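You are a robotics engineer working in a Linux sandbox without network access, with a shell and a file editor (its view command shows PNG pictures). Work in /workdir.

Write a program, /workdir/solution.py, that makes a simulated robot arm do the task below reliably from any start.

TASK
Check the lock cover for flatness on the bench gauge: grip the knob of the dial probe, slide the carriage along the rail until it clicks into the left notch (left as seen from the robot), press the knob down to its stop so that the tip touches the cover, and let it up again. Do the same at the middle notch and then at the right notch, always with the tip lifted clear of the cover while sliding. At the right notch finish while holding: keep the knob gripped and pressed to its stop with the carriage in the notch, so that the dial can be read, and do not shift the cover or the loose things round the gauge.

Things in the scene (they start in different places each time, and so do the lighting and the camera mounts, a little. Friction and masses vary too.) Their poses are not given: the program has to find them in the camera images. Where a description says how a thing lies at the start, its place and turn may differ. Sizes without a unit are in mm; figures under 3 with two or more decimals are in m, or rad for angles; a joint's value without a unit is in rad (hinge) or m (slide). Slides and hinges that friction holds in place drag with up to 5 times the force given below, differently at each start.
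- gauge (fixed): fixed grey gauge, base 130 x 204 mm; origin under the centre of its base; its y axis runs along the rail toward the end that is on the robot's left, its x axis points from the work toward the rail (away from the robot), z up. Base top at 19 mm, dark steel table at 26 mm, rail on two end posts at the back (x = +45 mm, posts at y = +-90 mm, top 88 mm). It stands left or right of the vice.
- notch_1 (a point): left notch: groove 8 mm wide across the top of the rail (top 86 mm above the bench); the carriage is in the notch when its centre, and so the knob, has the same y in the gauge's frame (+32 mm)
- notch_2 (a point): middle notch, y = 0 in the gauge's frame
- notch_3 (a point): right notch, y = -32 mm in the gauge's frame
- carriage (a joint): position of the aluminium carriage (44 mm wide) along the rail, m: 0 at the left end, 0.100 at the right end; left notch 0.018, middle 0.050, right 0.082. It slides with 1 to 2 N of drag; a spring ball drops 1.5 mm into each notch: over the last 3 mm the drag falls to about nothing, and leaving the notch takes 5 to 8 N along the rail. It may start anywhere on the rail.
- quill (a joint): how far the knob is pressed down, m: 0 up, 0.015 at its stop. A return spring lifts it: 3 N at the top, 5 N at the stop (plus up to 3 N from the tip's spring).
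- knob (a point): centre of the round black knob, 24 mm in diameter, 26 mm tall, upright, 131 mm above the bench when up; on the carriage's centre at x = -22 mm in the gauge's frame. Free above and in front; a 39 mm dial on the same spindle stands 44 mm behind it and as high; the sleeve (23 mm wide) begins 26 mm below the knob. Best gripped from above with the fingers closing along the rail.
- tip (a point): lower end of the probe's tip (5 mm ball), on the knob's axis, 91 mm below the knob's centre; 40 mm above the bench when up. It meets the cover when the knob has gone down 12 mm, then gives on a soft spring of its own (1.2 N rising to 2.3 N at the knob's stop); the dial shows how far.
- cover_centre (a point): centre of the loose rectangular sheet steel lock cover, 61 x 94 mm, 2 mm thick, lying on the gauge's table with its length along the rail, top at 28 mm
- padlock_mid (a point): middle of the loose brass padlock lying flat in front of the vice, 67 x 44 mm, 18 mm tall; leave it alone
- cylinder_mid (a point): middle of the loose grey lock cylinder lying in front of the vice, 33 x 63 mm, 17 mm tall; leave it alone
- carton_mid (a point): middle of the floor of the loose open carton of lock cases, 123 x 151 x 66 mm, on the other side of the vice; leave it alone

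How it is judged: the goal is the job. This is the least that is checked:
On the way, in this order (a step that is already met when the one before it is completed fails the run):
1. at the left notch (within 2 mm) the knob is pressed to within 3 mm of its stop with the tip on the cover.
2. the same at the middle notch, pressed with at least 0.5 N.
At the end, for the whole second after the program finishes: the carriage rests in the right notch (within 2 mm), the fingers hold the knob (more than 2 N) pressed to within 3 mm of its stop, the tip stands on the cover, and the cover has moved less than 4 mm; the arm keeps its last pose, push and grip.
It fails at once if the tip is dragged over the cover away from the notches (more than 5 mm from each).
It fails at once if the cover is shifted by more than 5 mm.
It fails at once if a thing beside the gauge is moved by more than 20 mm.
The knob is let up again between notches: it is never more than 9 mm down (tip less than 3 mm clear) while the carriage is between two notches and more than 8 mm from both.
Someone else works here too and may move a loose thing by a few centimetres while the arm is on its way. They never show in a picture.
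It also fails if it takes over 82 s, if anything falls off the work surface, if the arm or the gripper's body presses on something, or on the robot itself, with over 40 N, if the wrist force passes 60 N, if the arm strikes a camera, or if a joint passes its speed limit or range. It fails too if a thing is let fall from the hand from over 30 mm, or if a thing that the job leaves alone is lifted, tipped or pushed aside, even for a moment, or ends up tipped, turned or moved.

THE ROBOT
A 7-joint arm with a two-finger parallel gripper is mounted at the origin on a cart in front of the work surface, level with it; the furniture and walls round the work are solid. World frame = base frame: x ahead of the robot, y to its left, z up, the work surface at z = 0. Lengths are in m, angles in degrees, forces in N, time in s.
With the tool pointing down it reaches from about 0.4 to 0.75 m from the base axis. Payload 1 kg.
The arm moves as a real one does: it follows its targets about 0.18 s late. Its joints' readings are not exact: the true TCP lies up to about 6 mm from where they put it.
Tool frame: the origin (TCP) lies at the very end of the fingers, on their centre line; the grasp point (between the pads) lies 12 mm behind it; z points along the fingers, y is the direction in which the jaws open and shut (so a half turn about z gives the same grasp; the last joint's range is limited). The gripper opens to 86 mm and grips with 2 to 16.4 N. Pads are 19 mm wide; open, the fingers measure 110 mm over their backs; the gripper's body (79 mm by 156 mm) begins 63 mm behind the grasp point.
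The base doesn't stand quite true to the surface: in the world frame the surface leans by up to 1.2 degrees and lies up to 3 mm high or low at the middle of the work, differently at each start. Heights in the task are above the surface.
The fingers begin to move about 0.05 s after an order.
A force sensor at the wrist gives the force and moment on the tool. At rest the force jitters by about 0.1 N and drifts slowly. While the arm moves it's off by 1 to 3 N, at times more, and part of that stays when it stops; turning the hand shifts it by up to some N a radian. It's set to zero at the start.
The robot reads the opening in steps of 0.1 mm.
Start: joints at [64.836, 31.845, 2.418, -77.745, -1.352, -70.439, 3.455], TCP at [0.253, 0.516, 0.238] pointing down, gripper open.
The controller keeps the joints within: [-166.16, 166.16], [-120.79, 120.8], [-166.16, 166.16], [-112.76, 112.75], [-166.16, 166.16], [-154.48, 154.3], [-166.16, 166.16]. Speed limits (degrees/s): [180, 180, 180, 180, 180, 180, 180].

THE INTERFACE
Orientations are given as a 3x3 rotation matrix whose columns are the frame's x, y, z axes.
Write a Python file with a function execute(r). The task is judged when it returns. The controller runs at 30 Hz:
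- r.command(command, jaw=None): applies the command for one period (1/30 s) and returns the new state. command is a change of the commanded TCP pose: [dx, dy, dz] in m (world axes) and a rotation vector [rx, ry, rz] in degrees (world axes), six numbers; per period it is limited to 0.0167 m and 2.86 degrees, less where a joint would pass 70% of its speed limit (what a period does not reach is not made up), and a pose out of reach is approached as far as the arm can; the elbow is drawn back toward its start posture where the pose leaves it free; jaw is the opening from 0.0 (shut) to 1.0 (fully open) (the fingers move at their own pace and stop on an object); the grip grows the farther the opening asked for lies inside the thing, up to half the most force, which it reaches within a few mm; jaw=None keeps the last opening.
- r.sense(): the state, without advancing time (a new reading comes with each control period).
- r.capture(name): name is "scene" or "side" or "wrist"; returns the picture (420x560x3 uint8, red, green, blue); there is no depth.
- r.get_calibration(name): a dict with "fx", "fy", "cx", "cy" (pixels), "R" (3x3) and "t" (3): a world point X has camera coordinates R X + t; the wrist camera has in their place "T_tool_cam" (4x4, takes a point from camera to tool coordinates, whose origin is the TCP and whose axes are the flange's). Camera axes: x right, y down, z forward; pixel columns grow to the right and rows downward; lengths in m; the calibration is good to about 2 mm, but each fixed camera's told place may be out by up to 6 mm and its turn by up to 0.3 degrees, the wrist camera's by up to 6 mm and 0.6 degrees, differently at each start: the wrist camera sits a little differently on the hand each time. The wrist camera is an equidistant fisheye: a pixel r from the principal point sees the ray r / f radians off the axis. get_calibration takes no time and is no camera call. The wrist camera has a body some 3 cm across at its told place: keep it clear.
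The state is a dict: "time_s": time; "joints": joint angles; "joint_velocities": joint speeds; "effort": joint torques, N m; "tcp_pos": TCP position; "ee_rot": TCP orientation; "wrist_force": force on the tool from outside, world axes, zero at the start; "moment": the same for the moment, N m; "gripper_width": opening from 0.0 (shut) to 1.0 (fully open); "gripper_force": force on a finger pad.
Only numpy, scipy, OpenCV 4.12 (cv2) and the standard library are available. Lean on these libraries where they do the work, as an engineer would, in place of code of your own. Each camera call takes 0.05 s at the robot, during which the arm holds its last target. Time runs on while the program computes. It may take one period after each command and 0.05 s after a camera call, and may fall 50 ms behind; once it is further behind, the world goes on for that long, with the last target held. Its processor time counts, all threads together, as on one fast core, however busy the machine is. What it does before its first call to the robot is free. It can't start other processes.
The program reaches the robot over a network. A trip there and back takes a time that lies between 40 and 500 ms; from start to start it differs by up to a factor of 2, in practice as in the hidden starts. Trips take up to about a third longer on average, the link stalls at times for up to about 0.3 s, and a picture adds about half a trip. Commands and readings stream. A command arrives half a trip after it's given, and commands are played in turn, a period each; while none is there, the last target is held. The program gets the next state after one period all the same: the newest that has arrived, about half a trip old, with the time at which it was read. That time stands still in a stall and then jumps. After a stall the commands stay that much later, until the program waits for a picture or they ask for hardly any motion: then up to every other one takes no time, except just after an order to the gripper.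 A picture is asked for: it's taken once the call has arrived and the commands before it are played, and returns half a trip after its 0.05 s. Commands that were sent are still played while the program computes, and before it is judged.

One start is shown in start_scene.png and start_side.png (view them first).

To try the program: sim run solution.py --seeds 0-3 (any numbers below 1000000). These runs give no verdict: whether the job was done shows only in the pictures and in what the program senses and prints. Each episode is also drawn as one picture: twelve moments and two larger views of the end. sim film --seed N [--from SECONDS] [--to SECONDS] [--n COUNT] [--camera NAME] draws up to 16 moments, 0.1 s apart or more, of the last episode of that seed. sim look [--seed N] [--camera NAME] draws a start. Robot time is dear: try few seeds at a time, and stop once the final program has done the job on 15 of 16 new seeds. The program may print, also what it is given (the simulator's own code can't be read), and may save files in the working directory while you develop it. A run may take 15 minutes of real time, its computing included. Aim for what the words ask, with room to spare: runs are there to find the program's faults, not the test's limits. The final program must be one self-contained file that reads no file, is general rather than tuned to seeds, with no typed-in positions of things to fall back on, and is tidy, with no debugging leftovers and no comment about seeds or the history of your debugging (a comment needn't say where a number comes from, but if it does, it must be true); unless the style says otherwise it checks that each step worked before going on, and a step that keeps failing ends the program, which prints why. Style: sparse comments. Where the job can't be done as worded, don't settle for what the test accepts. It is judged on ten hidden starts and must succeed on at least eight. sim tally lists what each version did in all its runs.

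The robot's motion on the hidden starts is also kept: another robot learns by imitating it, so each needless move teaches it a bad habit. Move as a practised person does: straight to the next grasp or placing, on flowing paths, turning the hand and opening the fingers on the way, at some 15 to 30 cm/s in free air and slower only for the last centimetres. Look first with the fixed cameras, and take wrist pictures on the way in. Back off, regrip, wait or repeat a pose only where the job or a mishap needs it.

View /workdir/start_scene.png

View /workdir/start_side.png

```bash
cd /workdir; ls -la; sim --help; sim run --help; sim look --help; sim film --help; nproc; python3 -c "import matplotlib; print('mpl')"
```

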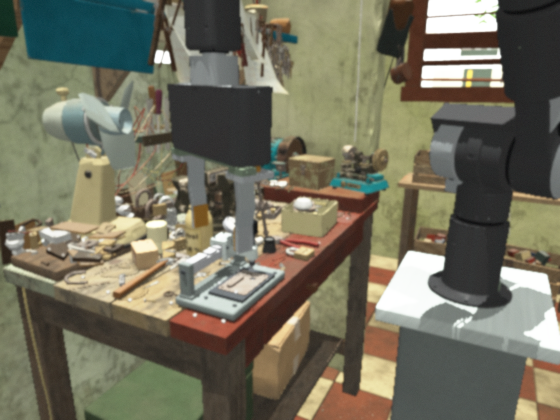

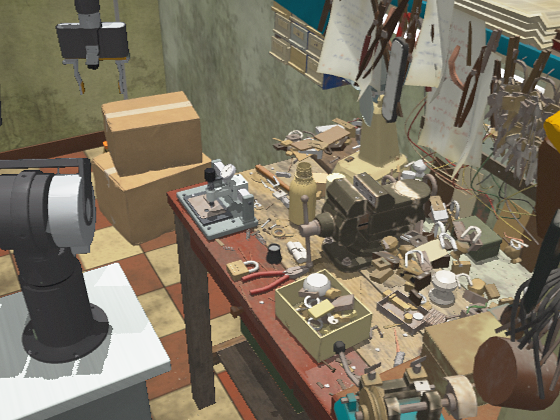

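```text
total 756
drwxr-xr-x  3 agent agent   4096 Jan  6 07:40 .
drwxr-xr-x 23 root  root    4096 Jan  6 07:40 ..
drwxr-xr-x  2 agent agent   4096 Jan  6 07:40 pics
-rw-r--r--  1 agent agent 343876 Jan  1  1970 start_scene.png
-rw-r--r--  1 agent agent 414061 Jan  1  1970 start_side.png
usage: sim [-h] {run,look,film,tally} ...

positional arguments:
  {run,look,film,tally}

options:
  -h, --help            show this help message and exit
usage: sim run [-h] [--seeds SEEDS] [--film] program

positional arguments:
  program

options:
  -h, --help     show this help message and exit
  --seeds SEEDS
  --film
usage: sim look [-h] [--seed SEED] [--camera CAMERA]

options:
  -h, --help       show this help message and exit
  --seed SEED
  --camera CAMERA
usage: sim film [-h] [--seed SEED] [--from START] [--to STOP] [--n N]
                [--camera CAMERA]

options:
  -h, --help       show this help message and exit
  --seed SEED
  --from START
  --to STOP
  --n N
  --camera CAMERA
4
Traceback (most recent call last):
  File "<string>", line 1, in <module>
    import matplotlib; print('mpl')
    ^^^^^^^^^^^^^^^^^
ModuleNotFoundError: No module named 'matplotlib'
```

```bash
cd /workdir; for s in 0 1 2 3; do sim look --seed $s; done; sim look --seed 0 --camera wrist; ls -la pics; sim tally
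```

```text
picture: /workdir/pics/look_1.png
picture: /workdir/pics/look_2.png
picture: /workdir/pics/look_3.png
picture: /workdir/pics/look_4.png
picture: /workdir/pics/look_5.png
total 1752
drwxr-xr-x 2 agent agent   4096 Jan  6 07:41 .
drwxr-xr-x 3 agent agent   4096 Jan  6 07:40 ..
-rw-r--r-- 1 agent agent 332234 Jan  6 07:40 look_1.png
-rw-r--r-- 1 agent agent 336743 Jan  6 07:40 look_2.png
-rw-r--r-- 1 agent agent 344196 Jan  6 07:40 look_3.png
-rw-r--r-- 1 agent agent 339871 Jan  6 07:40 look_4.png
-rw-r--r-- 1 agent agent 419436 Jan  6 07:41 look_5.png
no runs yet
```

```bash
cd /workdir; cat > grab.py <<'E'
import numpy as np, cv2, pickle, os, time
def execute(r):
    d={'s':r.sense()}
    for n in ('scene','side','wrist'):
        d[n]=r.capture(n); d[n+'_c']=r.get_calibration(n); print(n,r.sense()['time_s'],d[n+'_c'])
    print(d['s'])
    os.makedirs('data',exist_ok=True)
    pickle.dump(d,open('data/g_%d.pkl'%(time.time()*1000),'wb'))
E
sim run grab.py --seeds 0-0; ls data pics
python3 -c "
import cv2,numpy as np
I=[cv2.imread('pics/look_%d.png'%i) for i in range(1,5)]
cv2.imwrite('m.png',np.vstack([np.hstack(I[:2]),np.hstack(I[2:])]))"
```

View /workdir/m.png

View /workdir/pics/look_5.png

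```text
seed 0: ran (2.02 s)
  peaks (forces smoothed over 0.04 s; joint_speed as a share of its limit): {'wrist_N': 0.15, 'joint_speed': 0.0}
  printed:
    scene 0.175 {'fx': 431.97770317409294, 'fy': 431.97770317409294, 'cx': 274.67436068256177, 'cy': 213.19623831770826, 'R': array([[-0.90088678, -0.43312545, -0.0283789 ],
           [-0.10494812,  0.28079667, -0.95401212],
           [ 0.42117562, -0.85647859, -0.29842171]]), 't': array([0.36629746, 0.15084091, 0.87225628])}
    side 0.4167 {'fx': 624.097427877816, 'fy': 624.097427877816, 'cx': 281.824098688565, 'cy': 218.4098229849524, 'R': array([[ 0.85473291, -0.51841455, -0.02603845],
           [-0.32318762, -0.49225878, -0.80822711],
           [ 0.40617904,  0.69923362, -0.58829494]]), 't': array([-0.3910799 ,  0.20792849,  1.21997928])}
    wrist 0.6583 {'fx': 341.43379766229, 'fy': 341.43379766229, 'cx': 279.3683321277606, 'cy': 208.97574421944327, 'T_tool_cam': array([[ 7.09979511e-04, -9.68196327e-01, -2.50190665e-01,
             6.49159316e-02],
           [ 9.99999732e-01,  6.42812158e-04,  3.50176738e-04,
             1.10038097e-02],
           [-1.78214230e-04, -2.50190847e-01,  9.68196524e-01,
            -1.44963310e-01],
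           [ 0.00000000e+00,  0.00000000e+00,  0.00000000e+00,
             1.00000000e+00]])}
    {'time_s': 0.0, 'joints': array([ 64.83321653,  31.84886181,   2.49877275, -78.23077882,
            -1.23619715, -70.42516047,   3.45577383]), 'joint_velocities': array([-3.06895214e-01, -4.18972931e-02, -1.93431453e-01,  1.12954786e-04,
           -1.16240841e-01,  1.36371759e-02,  1.48201285e-02]), 'effort': array([-1.10550499e-01, -4.01164596e+01, -1.78179657e+00,  8.93516016e+00,
           -6.50076933e-01, -5.84350416e-02,  2.83597339e-02]), 'tcp_pos': array([0.25049263, 0.51366669, 0.2354859 ]), 'ee_rot': array([[ 0.43952428,  0.89821252, -0.00571712],
           [ 0.89819107, -0.43955577, -0.00659738],
           [-0.00843884, -0.00223536, -0.99996189]]), 'wrist_force': array([0., 0., 0.]), 'moment': array([-0.00206708, -0.00133706, -0.00310921]), 'gripper_force': 0.0, 'gripper_width': 1.0000467617488893}
1 run
data:
g_1799221274010.pkl

pics:
look_1.png
look_2.png
look_3.png
look_4.png
look_5.png
```

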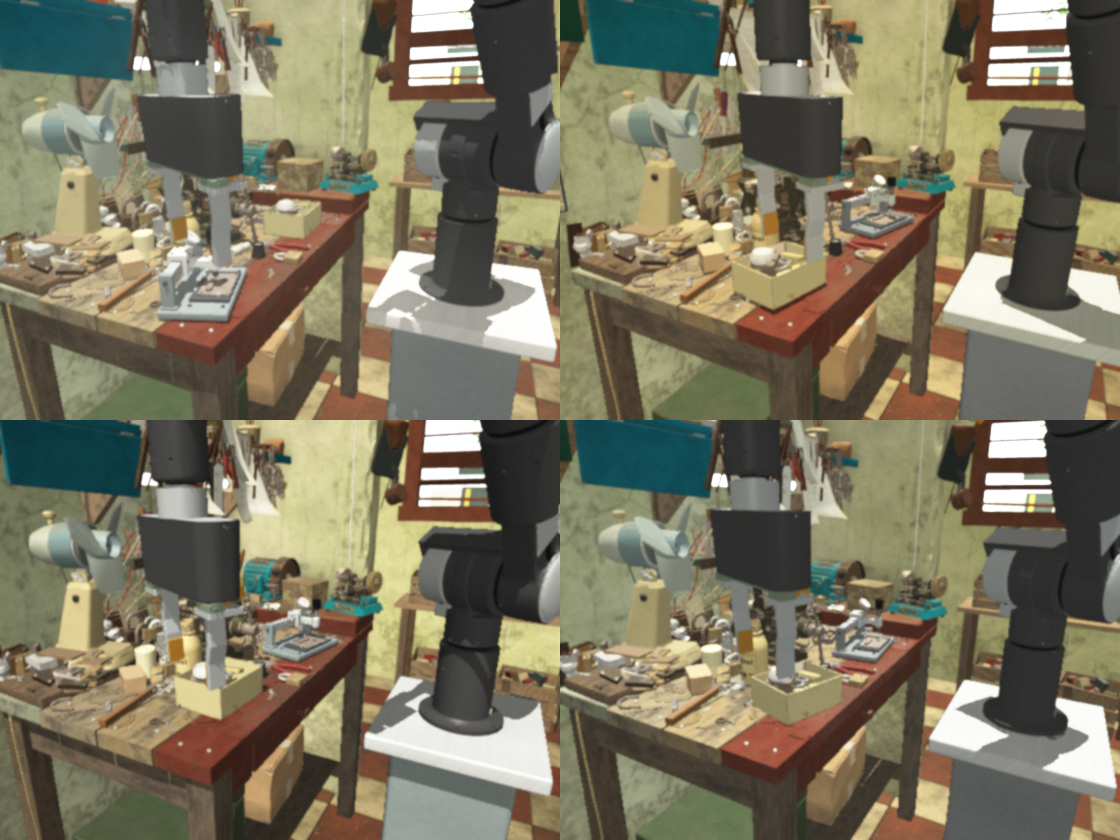

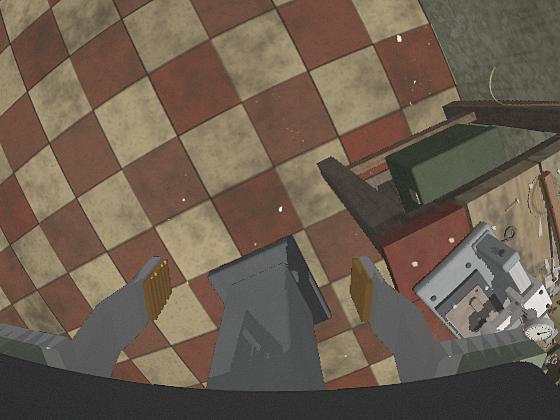

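```bash
cd /workdir; sed -i 's/; print(n,r.sense.*$//; /print(d/d' grab.py; sim run grab.py --seeds 1-11 | grep seed; ls data
python3 -c "
import cv2,numpy as np,pickle,glob
D=[pickle.load(open(f,'rb')) for f in sorted(glob.glob('data/g_*'))]
I=[d['side'][:,:,::-1] for d in D]
cv2.imwrite('m.png',np.vstack([np.hstack(I[i:i+3]) for i in range(0,12,3)]))
for d in D:
  for n in ('scene','side'):
    c=d[n+'_c']; print(n,np.round(-c['R'].T@c['t'],3),round(c['fx']),end=' ')
  print(d['wrist_c']['T_tool_cam'][:3,3].round(4),d['wrist_c']['fx'])
"
```

View /workdir/m.png

```text
seed 1: ran (1.94 s)
seed 2: ran (2.11 s)
seed 3: ran (1.9 s)
seed 4: ran (1.98 s)
seed 5: ran (1.85 s)
seed 6: ran (2.04 s)
seed 7: ran (2.17 s)
seed 8: ran (2.09 s)
seed 9: ran (2.24 s)
seed 10: ran (1.98 s)
seed 11: ran (1.86 s)
g_1799221274010.pkl
g_1799221298815.pkl
g_1799221298849.pkl
g_1799221299260.pkl
g_1799221301516.pkl
g_1799221305952.pkl
g_1799221306490.pkl
g_1799221308085.pkl
g_1799221309452.pkl
g_1799221312850.pkl
g_1799221313212.pkl
g_1799221314803.pkl
scene [-0.022  0.863  0.415] 432 side [-0.094 -0.953  0.876] 624 [ 0.0649  0.011  -0.145 ] 341.43379766229
scene [0.001 0.887 0.411] 432 side [-0.062 -0.938  0.916] 624 [ 0.0649  0.011  -0.145 ] 341.43379766229
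scene [-0.025  0.877  0.408] 432 side [-0.112 -0.951  0.879] 624 [ 0.0649  0.011  -0.145 ] 341.43379766229
scene [-0.028  0.862  0.421] 432 side [-0.075 -0.956  0.886] 624 [ 0.0649  0.011  -0.145 ] 341.43379766229
scene [-0.005  0.892  0.431] 432 side [-0.077 -0.934  0.919] 624 [ 0.0649  0.011  -0.145 ] 341.43379766229
scene [-0.015  0.889  0.418] 432 side [-0.066 -0.964  0.875] 624 [ 0.0649  0.011  -0.145 ] 341.43379766229
scene [0.002 0.894 0.439] 432 side [-0.079 -0.952  0.914] 624 [ 0.0649  0.011  -0.145 ] 341.43379766229
scene [-0.039  0.868  0.41 ] 432 side [-0.101 -0.977  0.858] 624 [ 0.0649  0.011  -0.145 ] 341.43379766229
scene [-0.034  0.888  0.424] 432 side [-0.06  -0.934  0.905] 624 [ 0.0649  0.011  -0.145 ] 341.43379766229
scene [-0.029  0.886  0.416] 432 side [-0.068 -0.93   0.885] 624 [ 0.0649  0.011  -0.145 ] 341.43379766229
scene [-0.02   0.903  0.401] 432 side [-0.064 -0.957  0.903] 624 [ 0.0649  0.011  -0.145 ] 341.43379766229
scene [-0.038  0.894  0.41 ] 432 side [-0.096 -0.941  0.887] 624 [ 0.0649  0.011  -0.145 ] 341.43379766229
```

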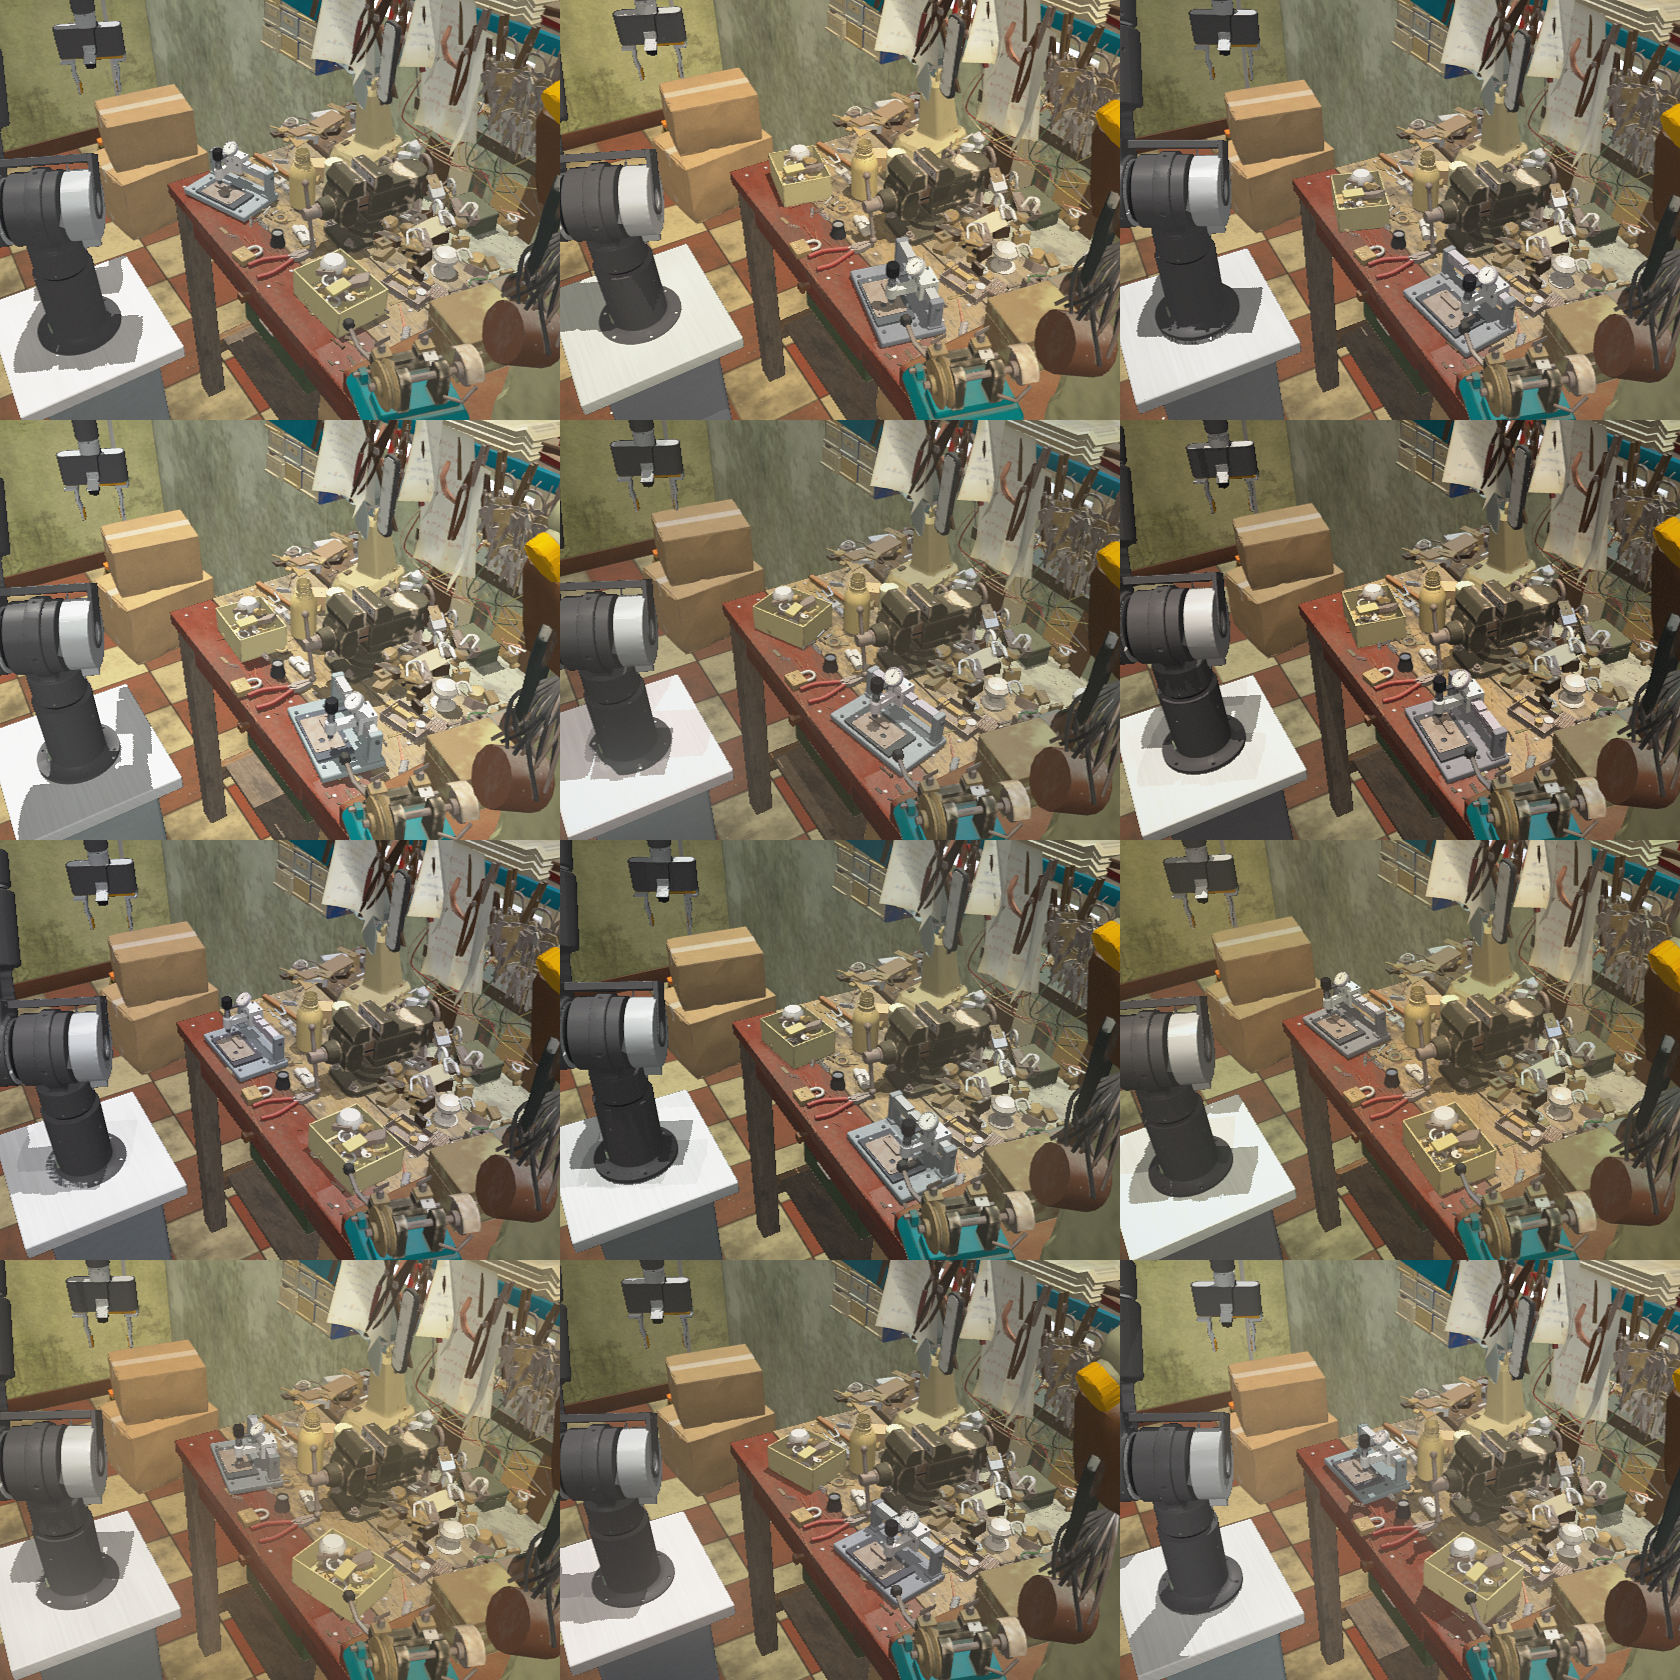

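```bash
cd /workdir; cat > util.py <<'E'
import cv2,numpy as np,pickle,glob
def load(p='data/g_*'): return [pickle.load(open(f,'rb')) for f in sorted(glob.glob(p))]
def proj(c,X):
    P=np.asarray(X)@c['R'].T+c['t']; return np.stack([c['fx']*P[...,0]/P[...,2]+c['cx'],c['fy']*P[...,1]/P[...,2]+c['cy']],-1)
def rect(img,c,z,xs,ys):
    X,Y=np.meshgrid(xs,ys,indexing='ij'); uv=proj(c,np.stack([X,Y,X*0+z],-1)).astype('f4')
    return cv2.remap(img,uv[...,0],uv[...,1],cv2.INTER_CUBIC)
E
python3 -c "
from util import *
D=load()
I=[rect(d['side'],d['side_c'],.019,np.arange(.75,.25,-.0015),np.arange(.5,-.45,-.0015))[:,:,::-1] for d in D]
cv2.imwrite('m.png',np.vstack([np.hstack(I[i:i+3]) for i in range(0,12,3)]))
I=[cv2.resize(D[i]['side'][y:y+140,x:x+140,::-1],None,fx=5,fy=5,interpolation=cv2.INTER_CUBIC) for i,x,y in [(0,160,110),(2,270,230),(3,270,240),(9,170,130)]]
cv2.imwrite('m2.png',np.vstack([np.hstack(I[:2]),np.hstack(I[2:])]))
"
```

View /workdir/m.png

View /workdir/m2.png

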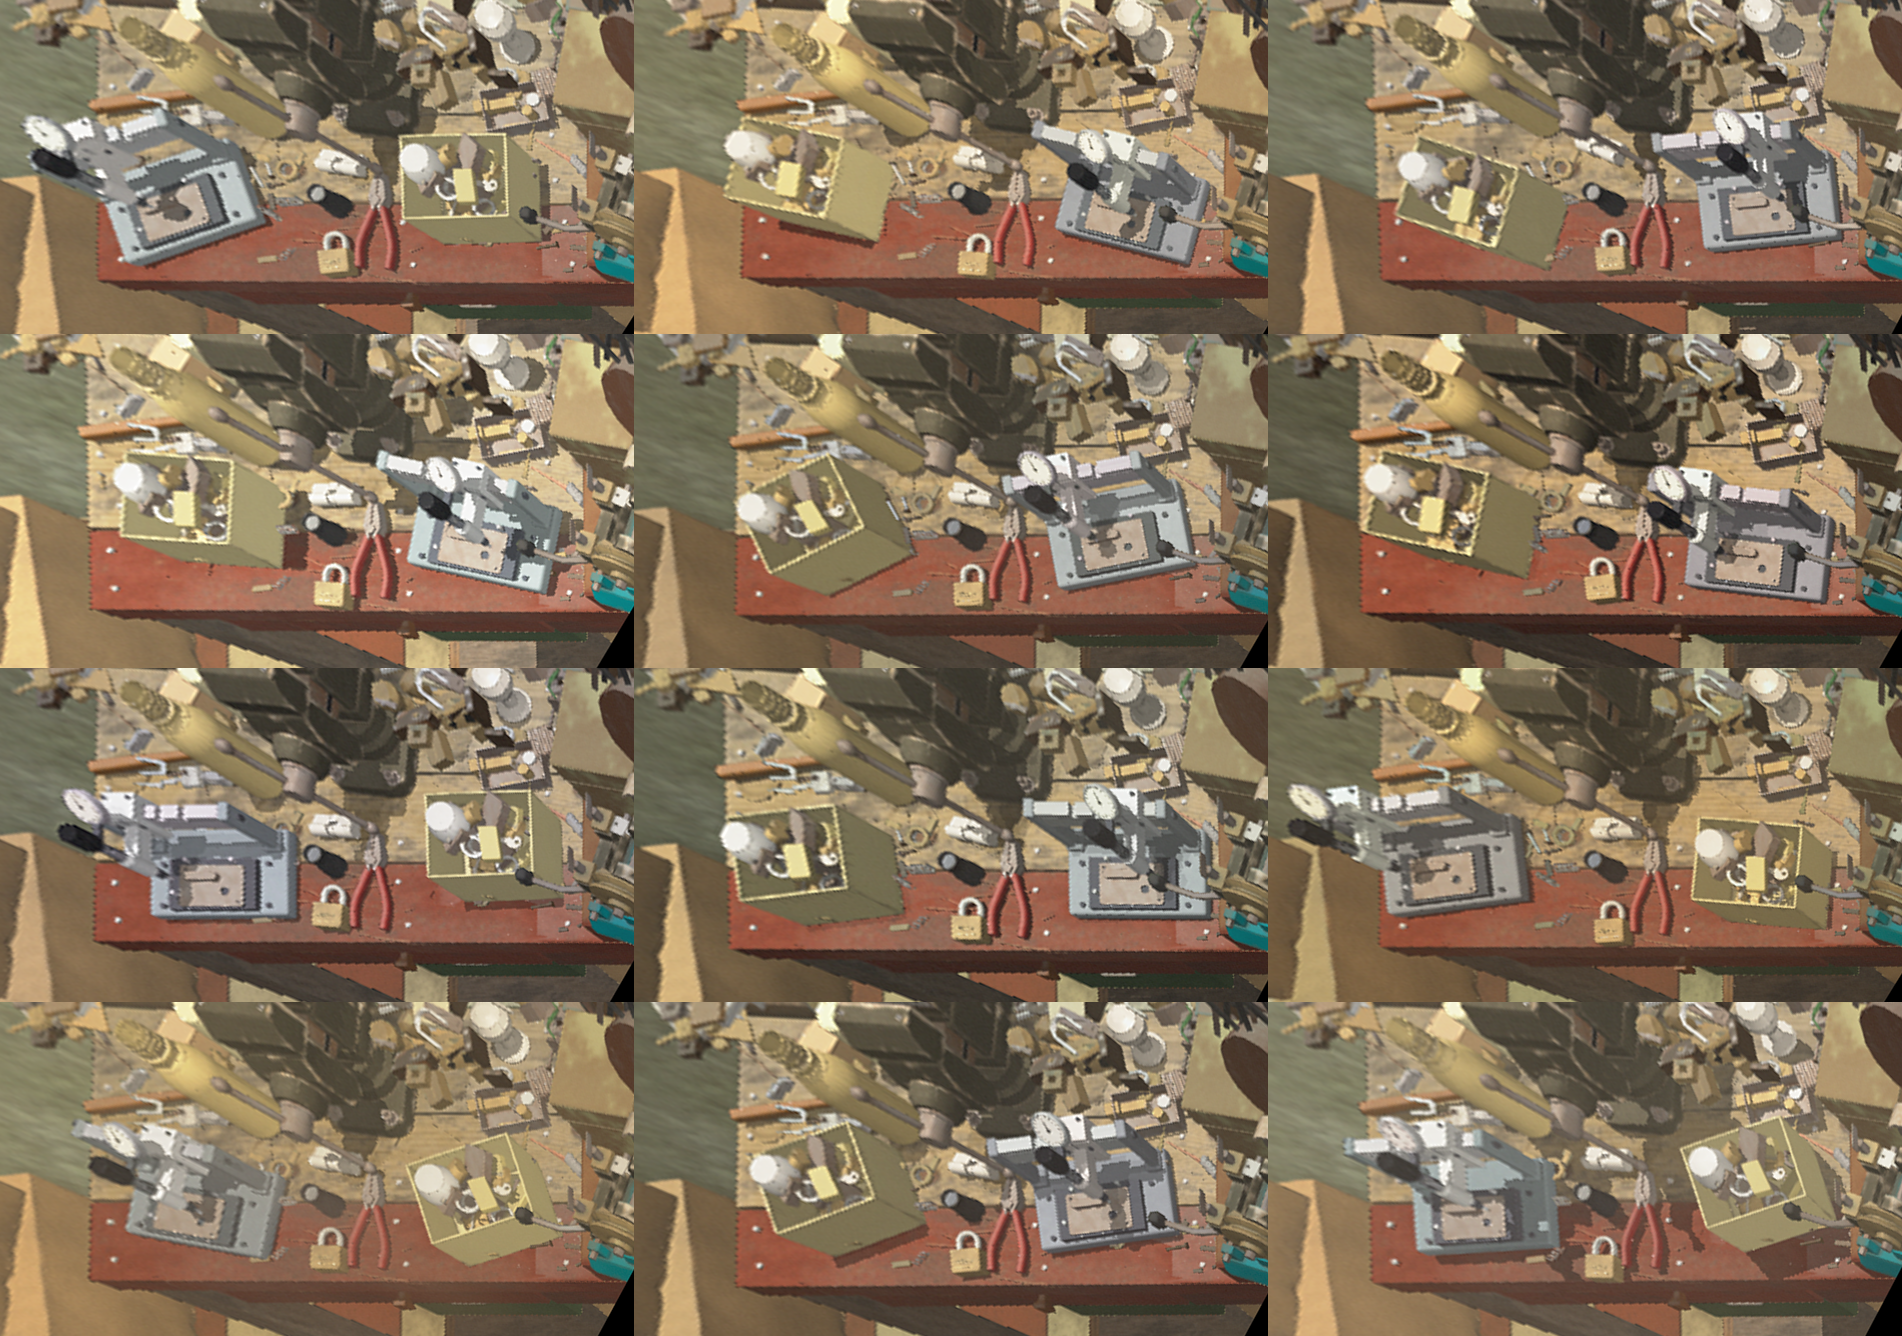

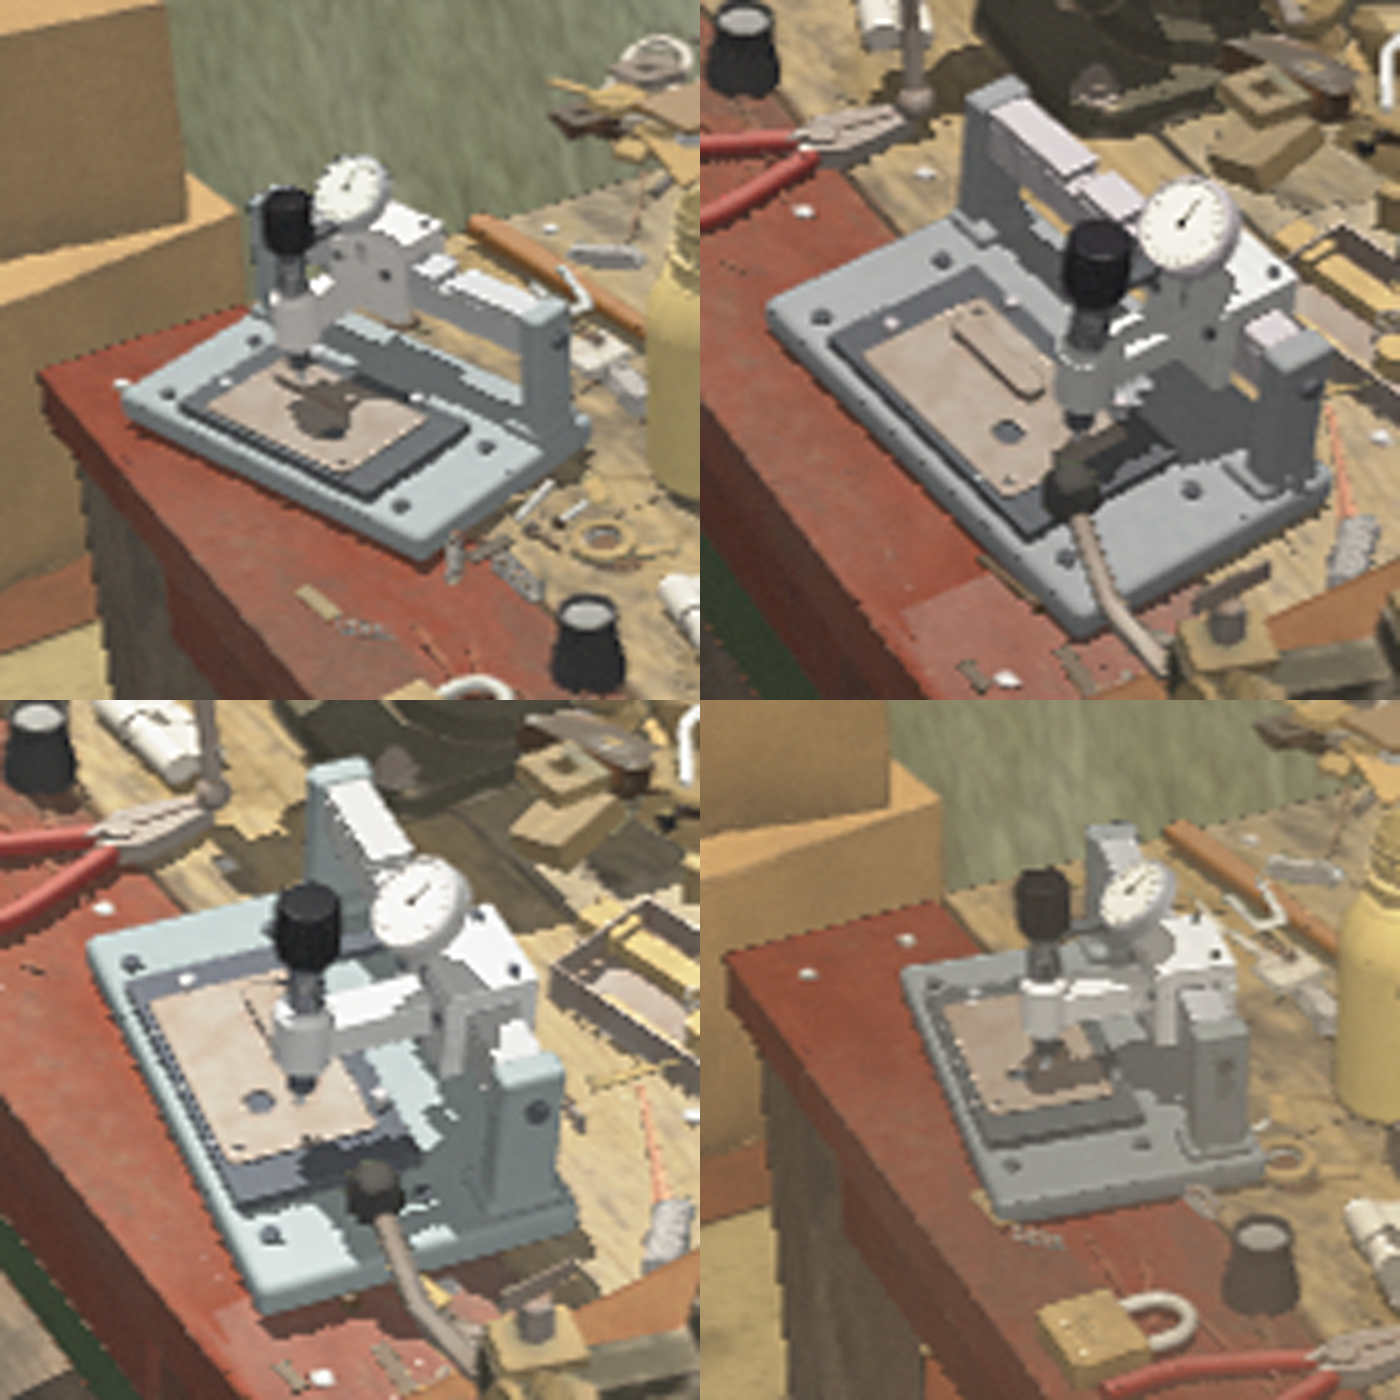

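```bash
cd /workdir; cat > coarse.py <<'E'
from util import *
import time
def rz(a): c,s=np.cos(a),np.sin(a); return np.array([[c,-s,0],[s,c,0],[0,0,1.]])
def find(img,c):
    st=.004
    xs=np.arange(.2,.9,st); ys=np.arange(-.6,.6,st)
    f=cv2.GaussianBlur(img,(0,0),.8).astype('f4')
    cool=(f[...,2]-np.maximum(f[...,0],f[...,1])*.0-f[...,0])/(f[...,0]+f[...,2]+20)
    cool=np.clip(cool,-.16,-.02)
    top=rect(cool,c,.021,xs,ys)
    g=np.arange(-36,37)*st; X,Y=np.meshgrid(g,g,indexing='ij')
    best=[]
    for yaw in np.radians(np.arange(-60,61,3)):
        x=X*np.cos(yaw)+Y*np.sin(yaw); y=-X*np.sin(yaw)+Y*np.cos(yaw)
        base=(abs(x)<.065)&(abs(y)<.102)
        cover=(abs(x+.018)<.03)&(abs(y)<.047)
        rim=(x>-.085)&(x<.03)&(abs(y)<.122)&~base
        T=(base&~cover)/ (base&~cover).sum()-.4*cover/cover.sum()-.6*rim/rim.sum()
        S=cv2.matchTemplate(top,T.astype('f4'),cv2.TM_CCORR)
        i,j=np.unravel_index(S.argmax(),S.shape)
        best.append((S[i,j]/.14,xs[i+36],ys[j+36],yaw))
    return max(best)
if __name__=='__main__':
    I=[]
    for d in load():
        t=time.time(); s,x,y,yaw=find(d['side'],d['side_c']); print(round(s,2),round(x,3),round(y,3),round(np.degrees(yaw)),round(time.time()-t,3))
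        im=cv2.resize(d['side'][:,:,::-1],None,fx=3,fy=3,interpolation=cv2.INTER_CUBIC)
        W=lambda P:(proj(d['side_c'],np.array(P)@rz(yaw).T+[x,y,0])*3+1).astype('i4')
        cv2.polylines(im,[W([[-.065,-.102,.019],[.065,-.102,.019],[.065,.102,.019],[-.065,.102,.019]])],True,(0,255,0))
        cv2.polylines(im,[W([[-.022,-.05,.131],[-.022,.05,.131]])],True,(0,0,255))
        u,v=W([0,0,.06]); I.append(im[v-200:v+200,u-200:u+200])
    cv2.imwrite('m.png',np.vstack([np.hstack(I[i:i+4]) for i in range(0,12,4)]))
E
python3 coarse.py
```

View /workdir/m.png

```text
0.57 0.44 0.228 18 0.03
0.67 0.44 -0.248 -15 0.027
0.66 0.444 -0.252 6 0.026
0.59 0.444 -0.224 -12 0.026
0.67 0.448 -0.228 12 0.026
0.71 0.424 -0.236 -6 0.027
0.57 0.44 0.168 0 0.027
0.64 0.44 -0.256 0 0.027
0.56 0.452 0.224 9 0.027
0.54 0.448 0.196 -12 0.026
0.64 0.452 -0.208 6 0.026
0.61 0.44 0.176 3 0.026
```

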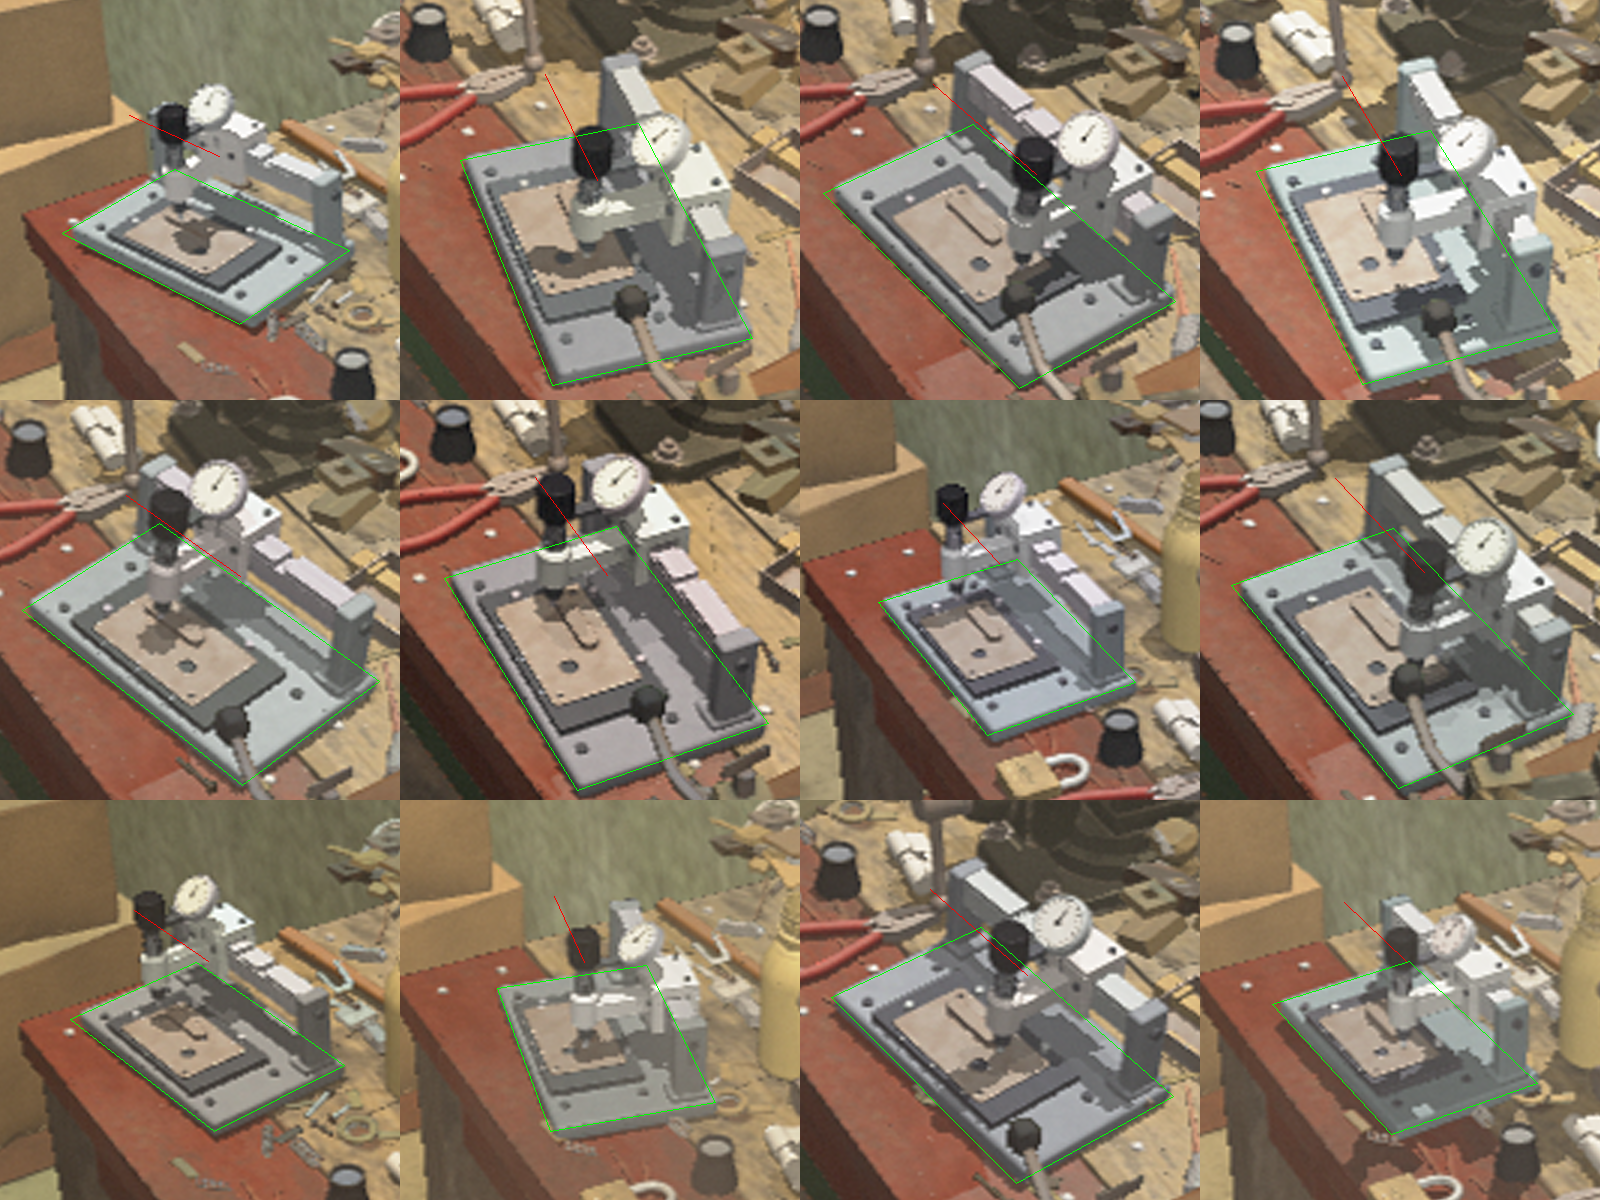

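```bash
cd /workdir; cat > ex1.py <<'E'
import numpy as np, cv2, pickle, time
from scipy.spatial.transform import Rotation as Rot
E
sed -n '3,$p' util.py >> ex1.py; sed -n '3,/return max/p' coarse.py >> ex1.py; cat >> ex1.py <<'E'
def knob(img,c,x,y,yaw):
    g=cv2.blur(img.max(2).astype('f4'),(7,7))
    X,Y=np.meshgrid(np.arange(-.032,-.011,.002),np.arange(-.06,.061,.002))
    P=np.stack([X,Y,X*0+.131],-1)@rz(yaw).T+[x,y,0]
    uv=proj(c,P).astype('f4'); v=cv2.remap(g,uv[...,0],uv[...,1],cv2.INTER_LINEAR)
    return P.reshape(-1,3)[v.argmin()]
def execute(r):
    s=r.sense(); log=[]; pics=[]
    side=r.capture('side'); c=r.get_calibration('side')
    _,x,y,yaw=find(side,c); k=knob(side,c,x,y,yaw); print(x,y,yaw,k)
    cur=[s['tcp_pos'].copy(),Rot.from_matrix(s['ee_rot'])]
    def step(p,R,jaw=None):
        s=r.command(np.r_[p-cur[0],(R*cur[1].inv()).as_rotvec(degrees=True)],jaw); cur[:]=p,R; log.append((p,R.as_matrix(),s))
    def go(p,R,T,polar=False,jaw=None):
        p0,R0=cur; n=int(T*30); w=(R*R0.inv()).as_rotvec()
        for i in range(1,n+1):
            u=i/n; u=u**3*(10-15*u+6*u*u); q=p0+(p-p0)*u
            if polar:
                a=np.arctan2(p0[1],p0[0])*(1-u)+u*np.arctan2(p[1],p[0]); rr=np.hypot(*p0[:2])*(1-u)**2+(1-(1-u)**2)*np.hypot(*p[:2]); q[:2]=rr*np.cos(a),rr*np.sin(a)
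            step(q,Rot.from_rotvec(w*u)*R0,jaw)
    def pic():
        for i in range(15): step(*cur)
        im=r.capture('wrist'); step(*cur); pics.append((im,r.sense()))
    R=Rot.from_matrix(rz(yaw)@np.diag([1,-1,-1]))
    go(np.r_[k[:2],.25],R,3.5,True); pic()
    go(np.r_[k[:2],.205],R,.7); pic()
    go(np.r_[k[:2],.17],R,.7,jaw=.6); pic()
    pickle.dump(dict(side=side,side_c=c,wc=r.get_calibration('wrist'),coarse=(x,y,yaw,k),pics=pics,log=log),open('data/e_%d.pkl'%(time.time()*1000),'wb'))
    print(cur[0],r.sense())
E
sim run ex1.py --seeds 0-3
python3 -c "
from util import *
D=load('data/e_*')
cv2.imwrite('m.png',np.vstack([np.hstack([p[0][:,:,::-1] for p in d['pics']]) for d in D]))"
```

View /workdir/m.png

```text
seed 0: ran (8.87 s)
  peaks (forces smoothed over 0.04 s; joint_speed as a share of its limit): {'wrist_N': 0.67, 'joint_speed': 0.09}
  printed:
    0.4400000000000002 0.22800000000000076 0.3141592653589793 [0.42292899 0.22876207 0.131     ]
    [0.42292899 0.22876207 0.17      ] {'time_s': 7.4417, 'joints': array([ 35.90943535,  27.37768749,  -6.16413675, -98.69823109,
             3.28021756, -53.67397871,  10.50297004]), 'joint_velocities': array([-0.15581366,  0.00379601,  0.23517504, -0.06215684, -0.02559365,
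            0.07453551,  0.00436351]), 'effort': array([ -3.99188635, -16.41081515,   1.54346016,   4.91427899,
            -0.27778797,   0.6556064 ,   0.12134867]), 'tcp_pos': array([0.42537834, 0.23158409, 0.17282676]), 'ee_rot': array([[ 9.51000558e-01,  3.09082215e-01,  8.13165395e-03],
           [ 3.09084773e-01, -9.51033995e-01,  9.71753204e-04],
           [ 8.03383097e-03,  1.58923257e-03, -9.99966465e-01]]), 'wrist_force': array([ 0.85160162, -0.60264595, -0.20053416]), 'moment': array([-0.03469445, -0.02596003, -0.00154145]), 'gripper_force': 0.0, 'gripper_width': 0.5993920972644377}
seed 1: ran (8.77 s)
  peaks (forces smoothed over 0.04 s; joint_speed as a share of its limit): {'wrist_N': 1.36, 'joint_speed': 0.24}
  printed:
    0.4400000000000002 -0.24799999999999967 -0.2617993877991494 [ 0.40801793 -0.27462982  0.131     ]
    [ 0.40801793 -0.27462982  0.17      ] {'time_s': 7.3583, 'joints': array([-25.624855  ,  28.41957011,  -7.7443148 , -96.57326676,
             4.55457597, -54.69821473, -19.98020172]), 'joint_velocities': array([-0.57697541,  0.01029691,  0.8418675 , -0.27270365, -0.51028418,
            0.09643991,  0.44194656]), 'effort': array([ -3.56984537, -23.48418082,   1.56185219,   5.18590071,
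            -1.57921496,   0.70066851,   0.18042324]), 'tcp_pos': array([ 0.40994227, -0.27442809,  0.17586145]), 'ee_rot': array([[ 0.9656    , -0.25986261,  0.00938396],
           [-0.25982383, -0.96564225, -0.00515993],
           [ 0.01040242,  0.00254425, -0.99994266]]), 'wrist_force': array([-1.58484935,  0.10258865,  0.99533376]), 'moment': array([-0.00952396, -0.016826  , -0.01227229]), 'gripper_force': 0.0, 'gripper_width': 0.5993920972644377}
seed 2: ran (9.07 s)
  peaks (forces smoothed over 0.04 s; joint_speed as a share of its limit): {'wrist_N': 0.67, 'joint_speed': 0.24}
  printed:
    0.44400000000000023 -0.22399999999999964 -0.20943951023931956 [ 0.41291682 -0.26442073  0.131     ]
    [ 0.41291682 -0.26442073  0.17      ] {'time_s': 7.6, 'joints': array([-24.44557927,  29.02655484,  -7.59998713, -96.81932215,
             4.3406172 , -54.48410532, -21.60333417]), 'joint_velocities': array([-0.41318196, -0.00158255,  0.57277335, -0.18782401, -0.33200876,
            0.04245862,  0.31441746]), 'effort': array([ -4.09251803, -23.88771858,   1.29831531,   4.9775968 ,
            -1.60864928,   0.68131098,   0.22755336]), 'tcp_pos': array([ 0.41386691, -0.26490513,  0.16941629]), 'ee_rot': array([[ 0.97805907, -0.20831912, -0.00189809],
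           [-0.20832259, -0.9780584 , -0.00186002],
           [-0.00146896,  0.00221463, -0.99999647]]), 'wrist_force': array([-1.06556592, -0.21071904,  0.28263772]), 'moment': array([-0.01040408, -0.01177706, -0.00929375]), 'gripper_force': 0.0, 'gripper_width': 0.5993920972644377}
seed 3: ran (8.7 s)
  peaks (forces smoothed over 0.04 s; joint_speed as a share of its limit): {'wrist_N': 0.68, 'joint_speed': 0.26}
  printed:
    0.44400000000000023 -0.25199999999999967 0.10471975511965978 [ 0.4253579  -0.30423478  0.131     ]
    [ 0.4253579  -0.30423478  0.17      ] {'time_s': 7.2833, 'joints': array([-29.58912818,  31.64753679,  -4.94051097, -91.6615535 ,
             2.9728607 , -56.79864791, -41.43640978]), 'joint_velocities': array([-0.45062333,  0.00488759,  0.68449611, -0.22246599, -0.42937361,
           -0.01797343,  0.40037032]), 'effort': array([ -3.97444716, -24.15840889,   1.17670545,   5.07796063,
            -1.65615703,   0.66096199,   0.1969921 ]), 'tcp_pos': array([ 0.42597477, -0.30453571,  0.16955494]), 'ee_rot': array([[ 9.94502087e-01,  1.04714636e-01, -6.66697388e-04],
           [ 1.04713372e-01, -9.94500972e-01, -1.71086947e-03],
           [-8.42184275e-04,  1.63165113e-03, -9.99998314e-01]]), 'wrist_force': array([-0.07928637, -0.96427858, -0.18676909]), 'moment': array([-0.02203329,  0.00648817, -0.0005951 ]), 'gripper_force': 0.0, 'gripper_width': 0.5993920972644377}
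seed 0 drawn, picture: /workdir/pics/film_16_0.png
seed 1 drawn, picture: /workdir/pics/film_16_1.png
seed 2 drawn, picture: /workdir/pics/film_16_2.png
seed 3 drawn, picture: /workdir/pics/film_16_3.png
4 run
```

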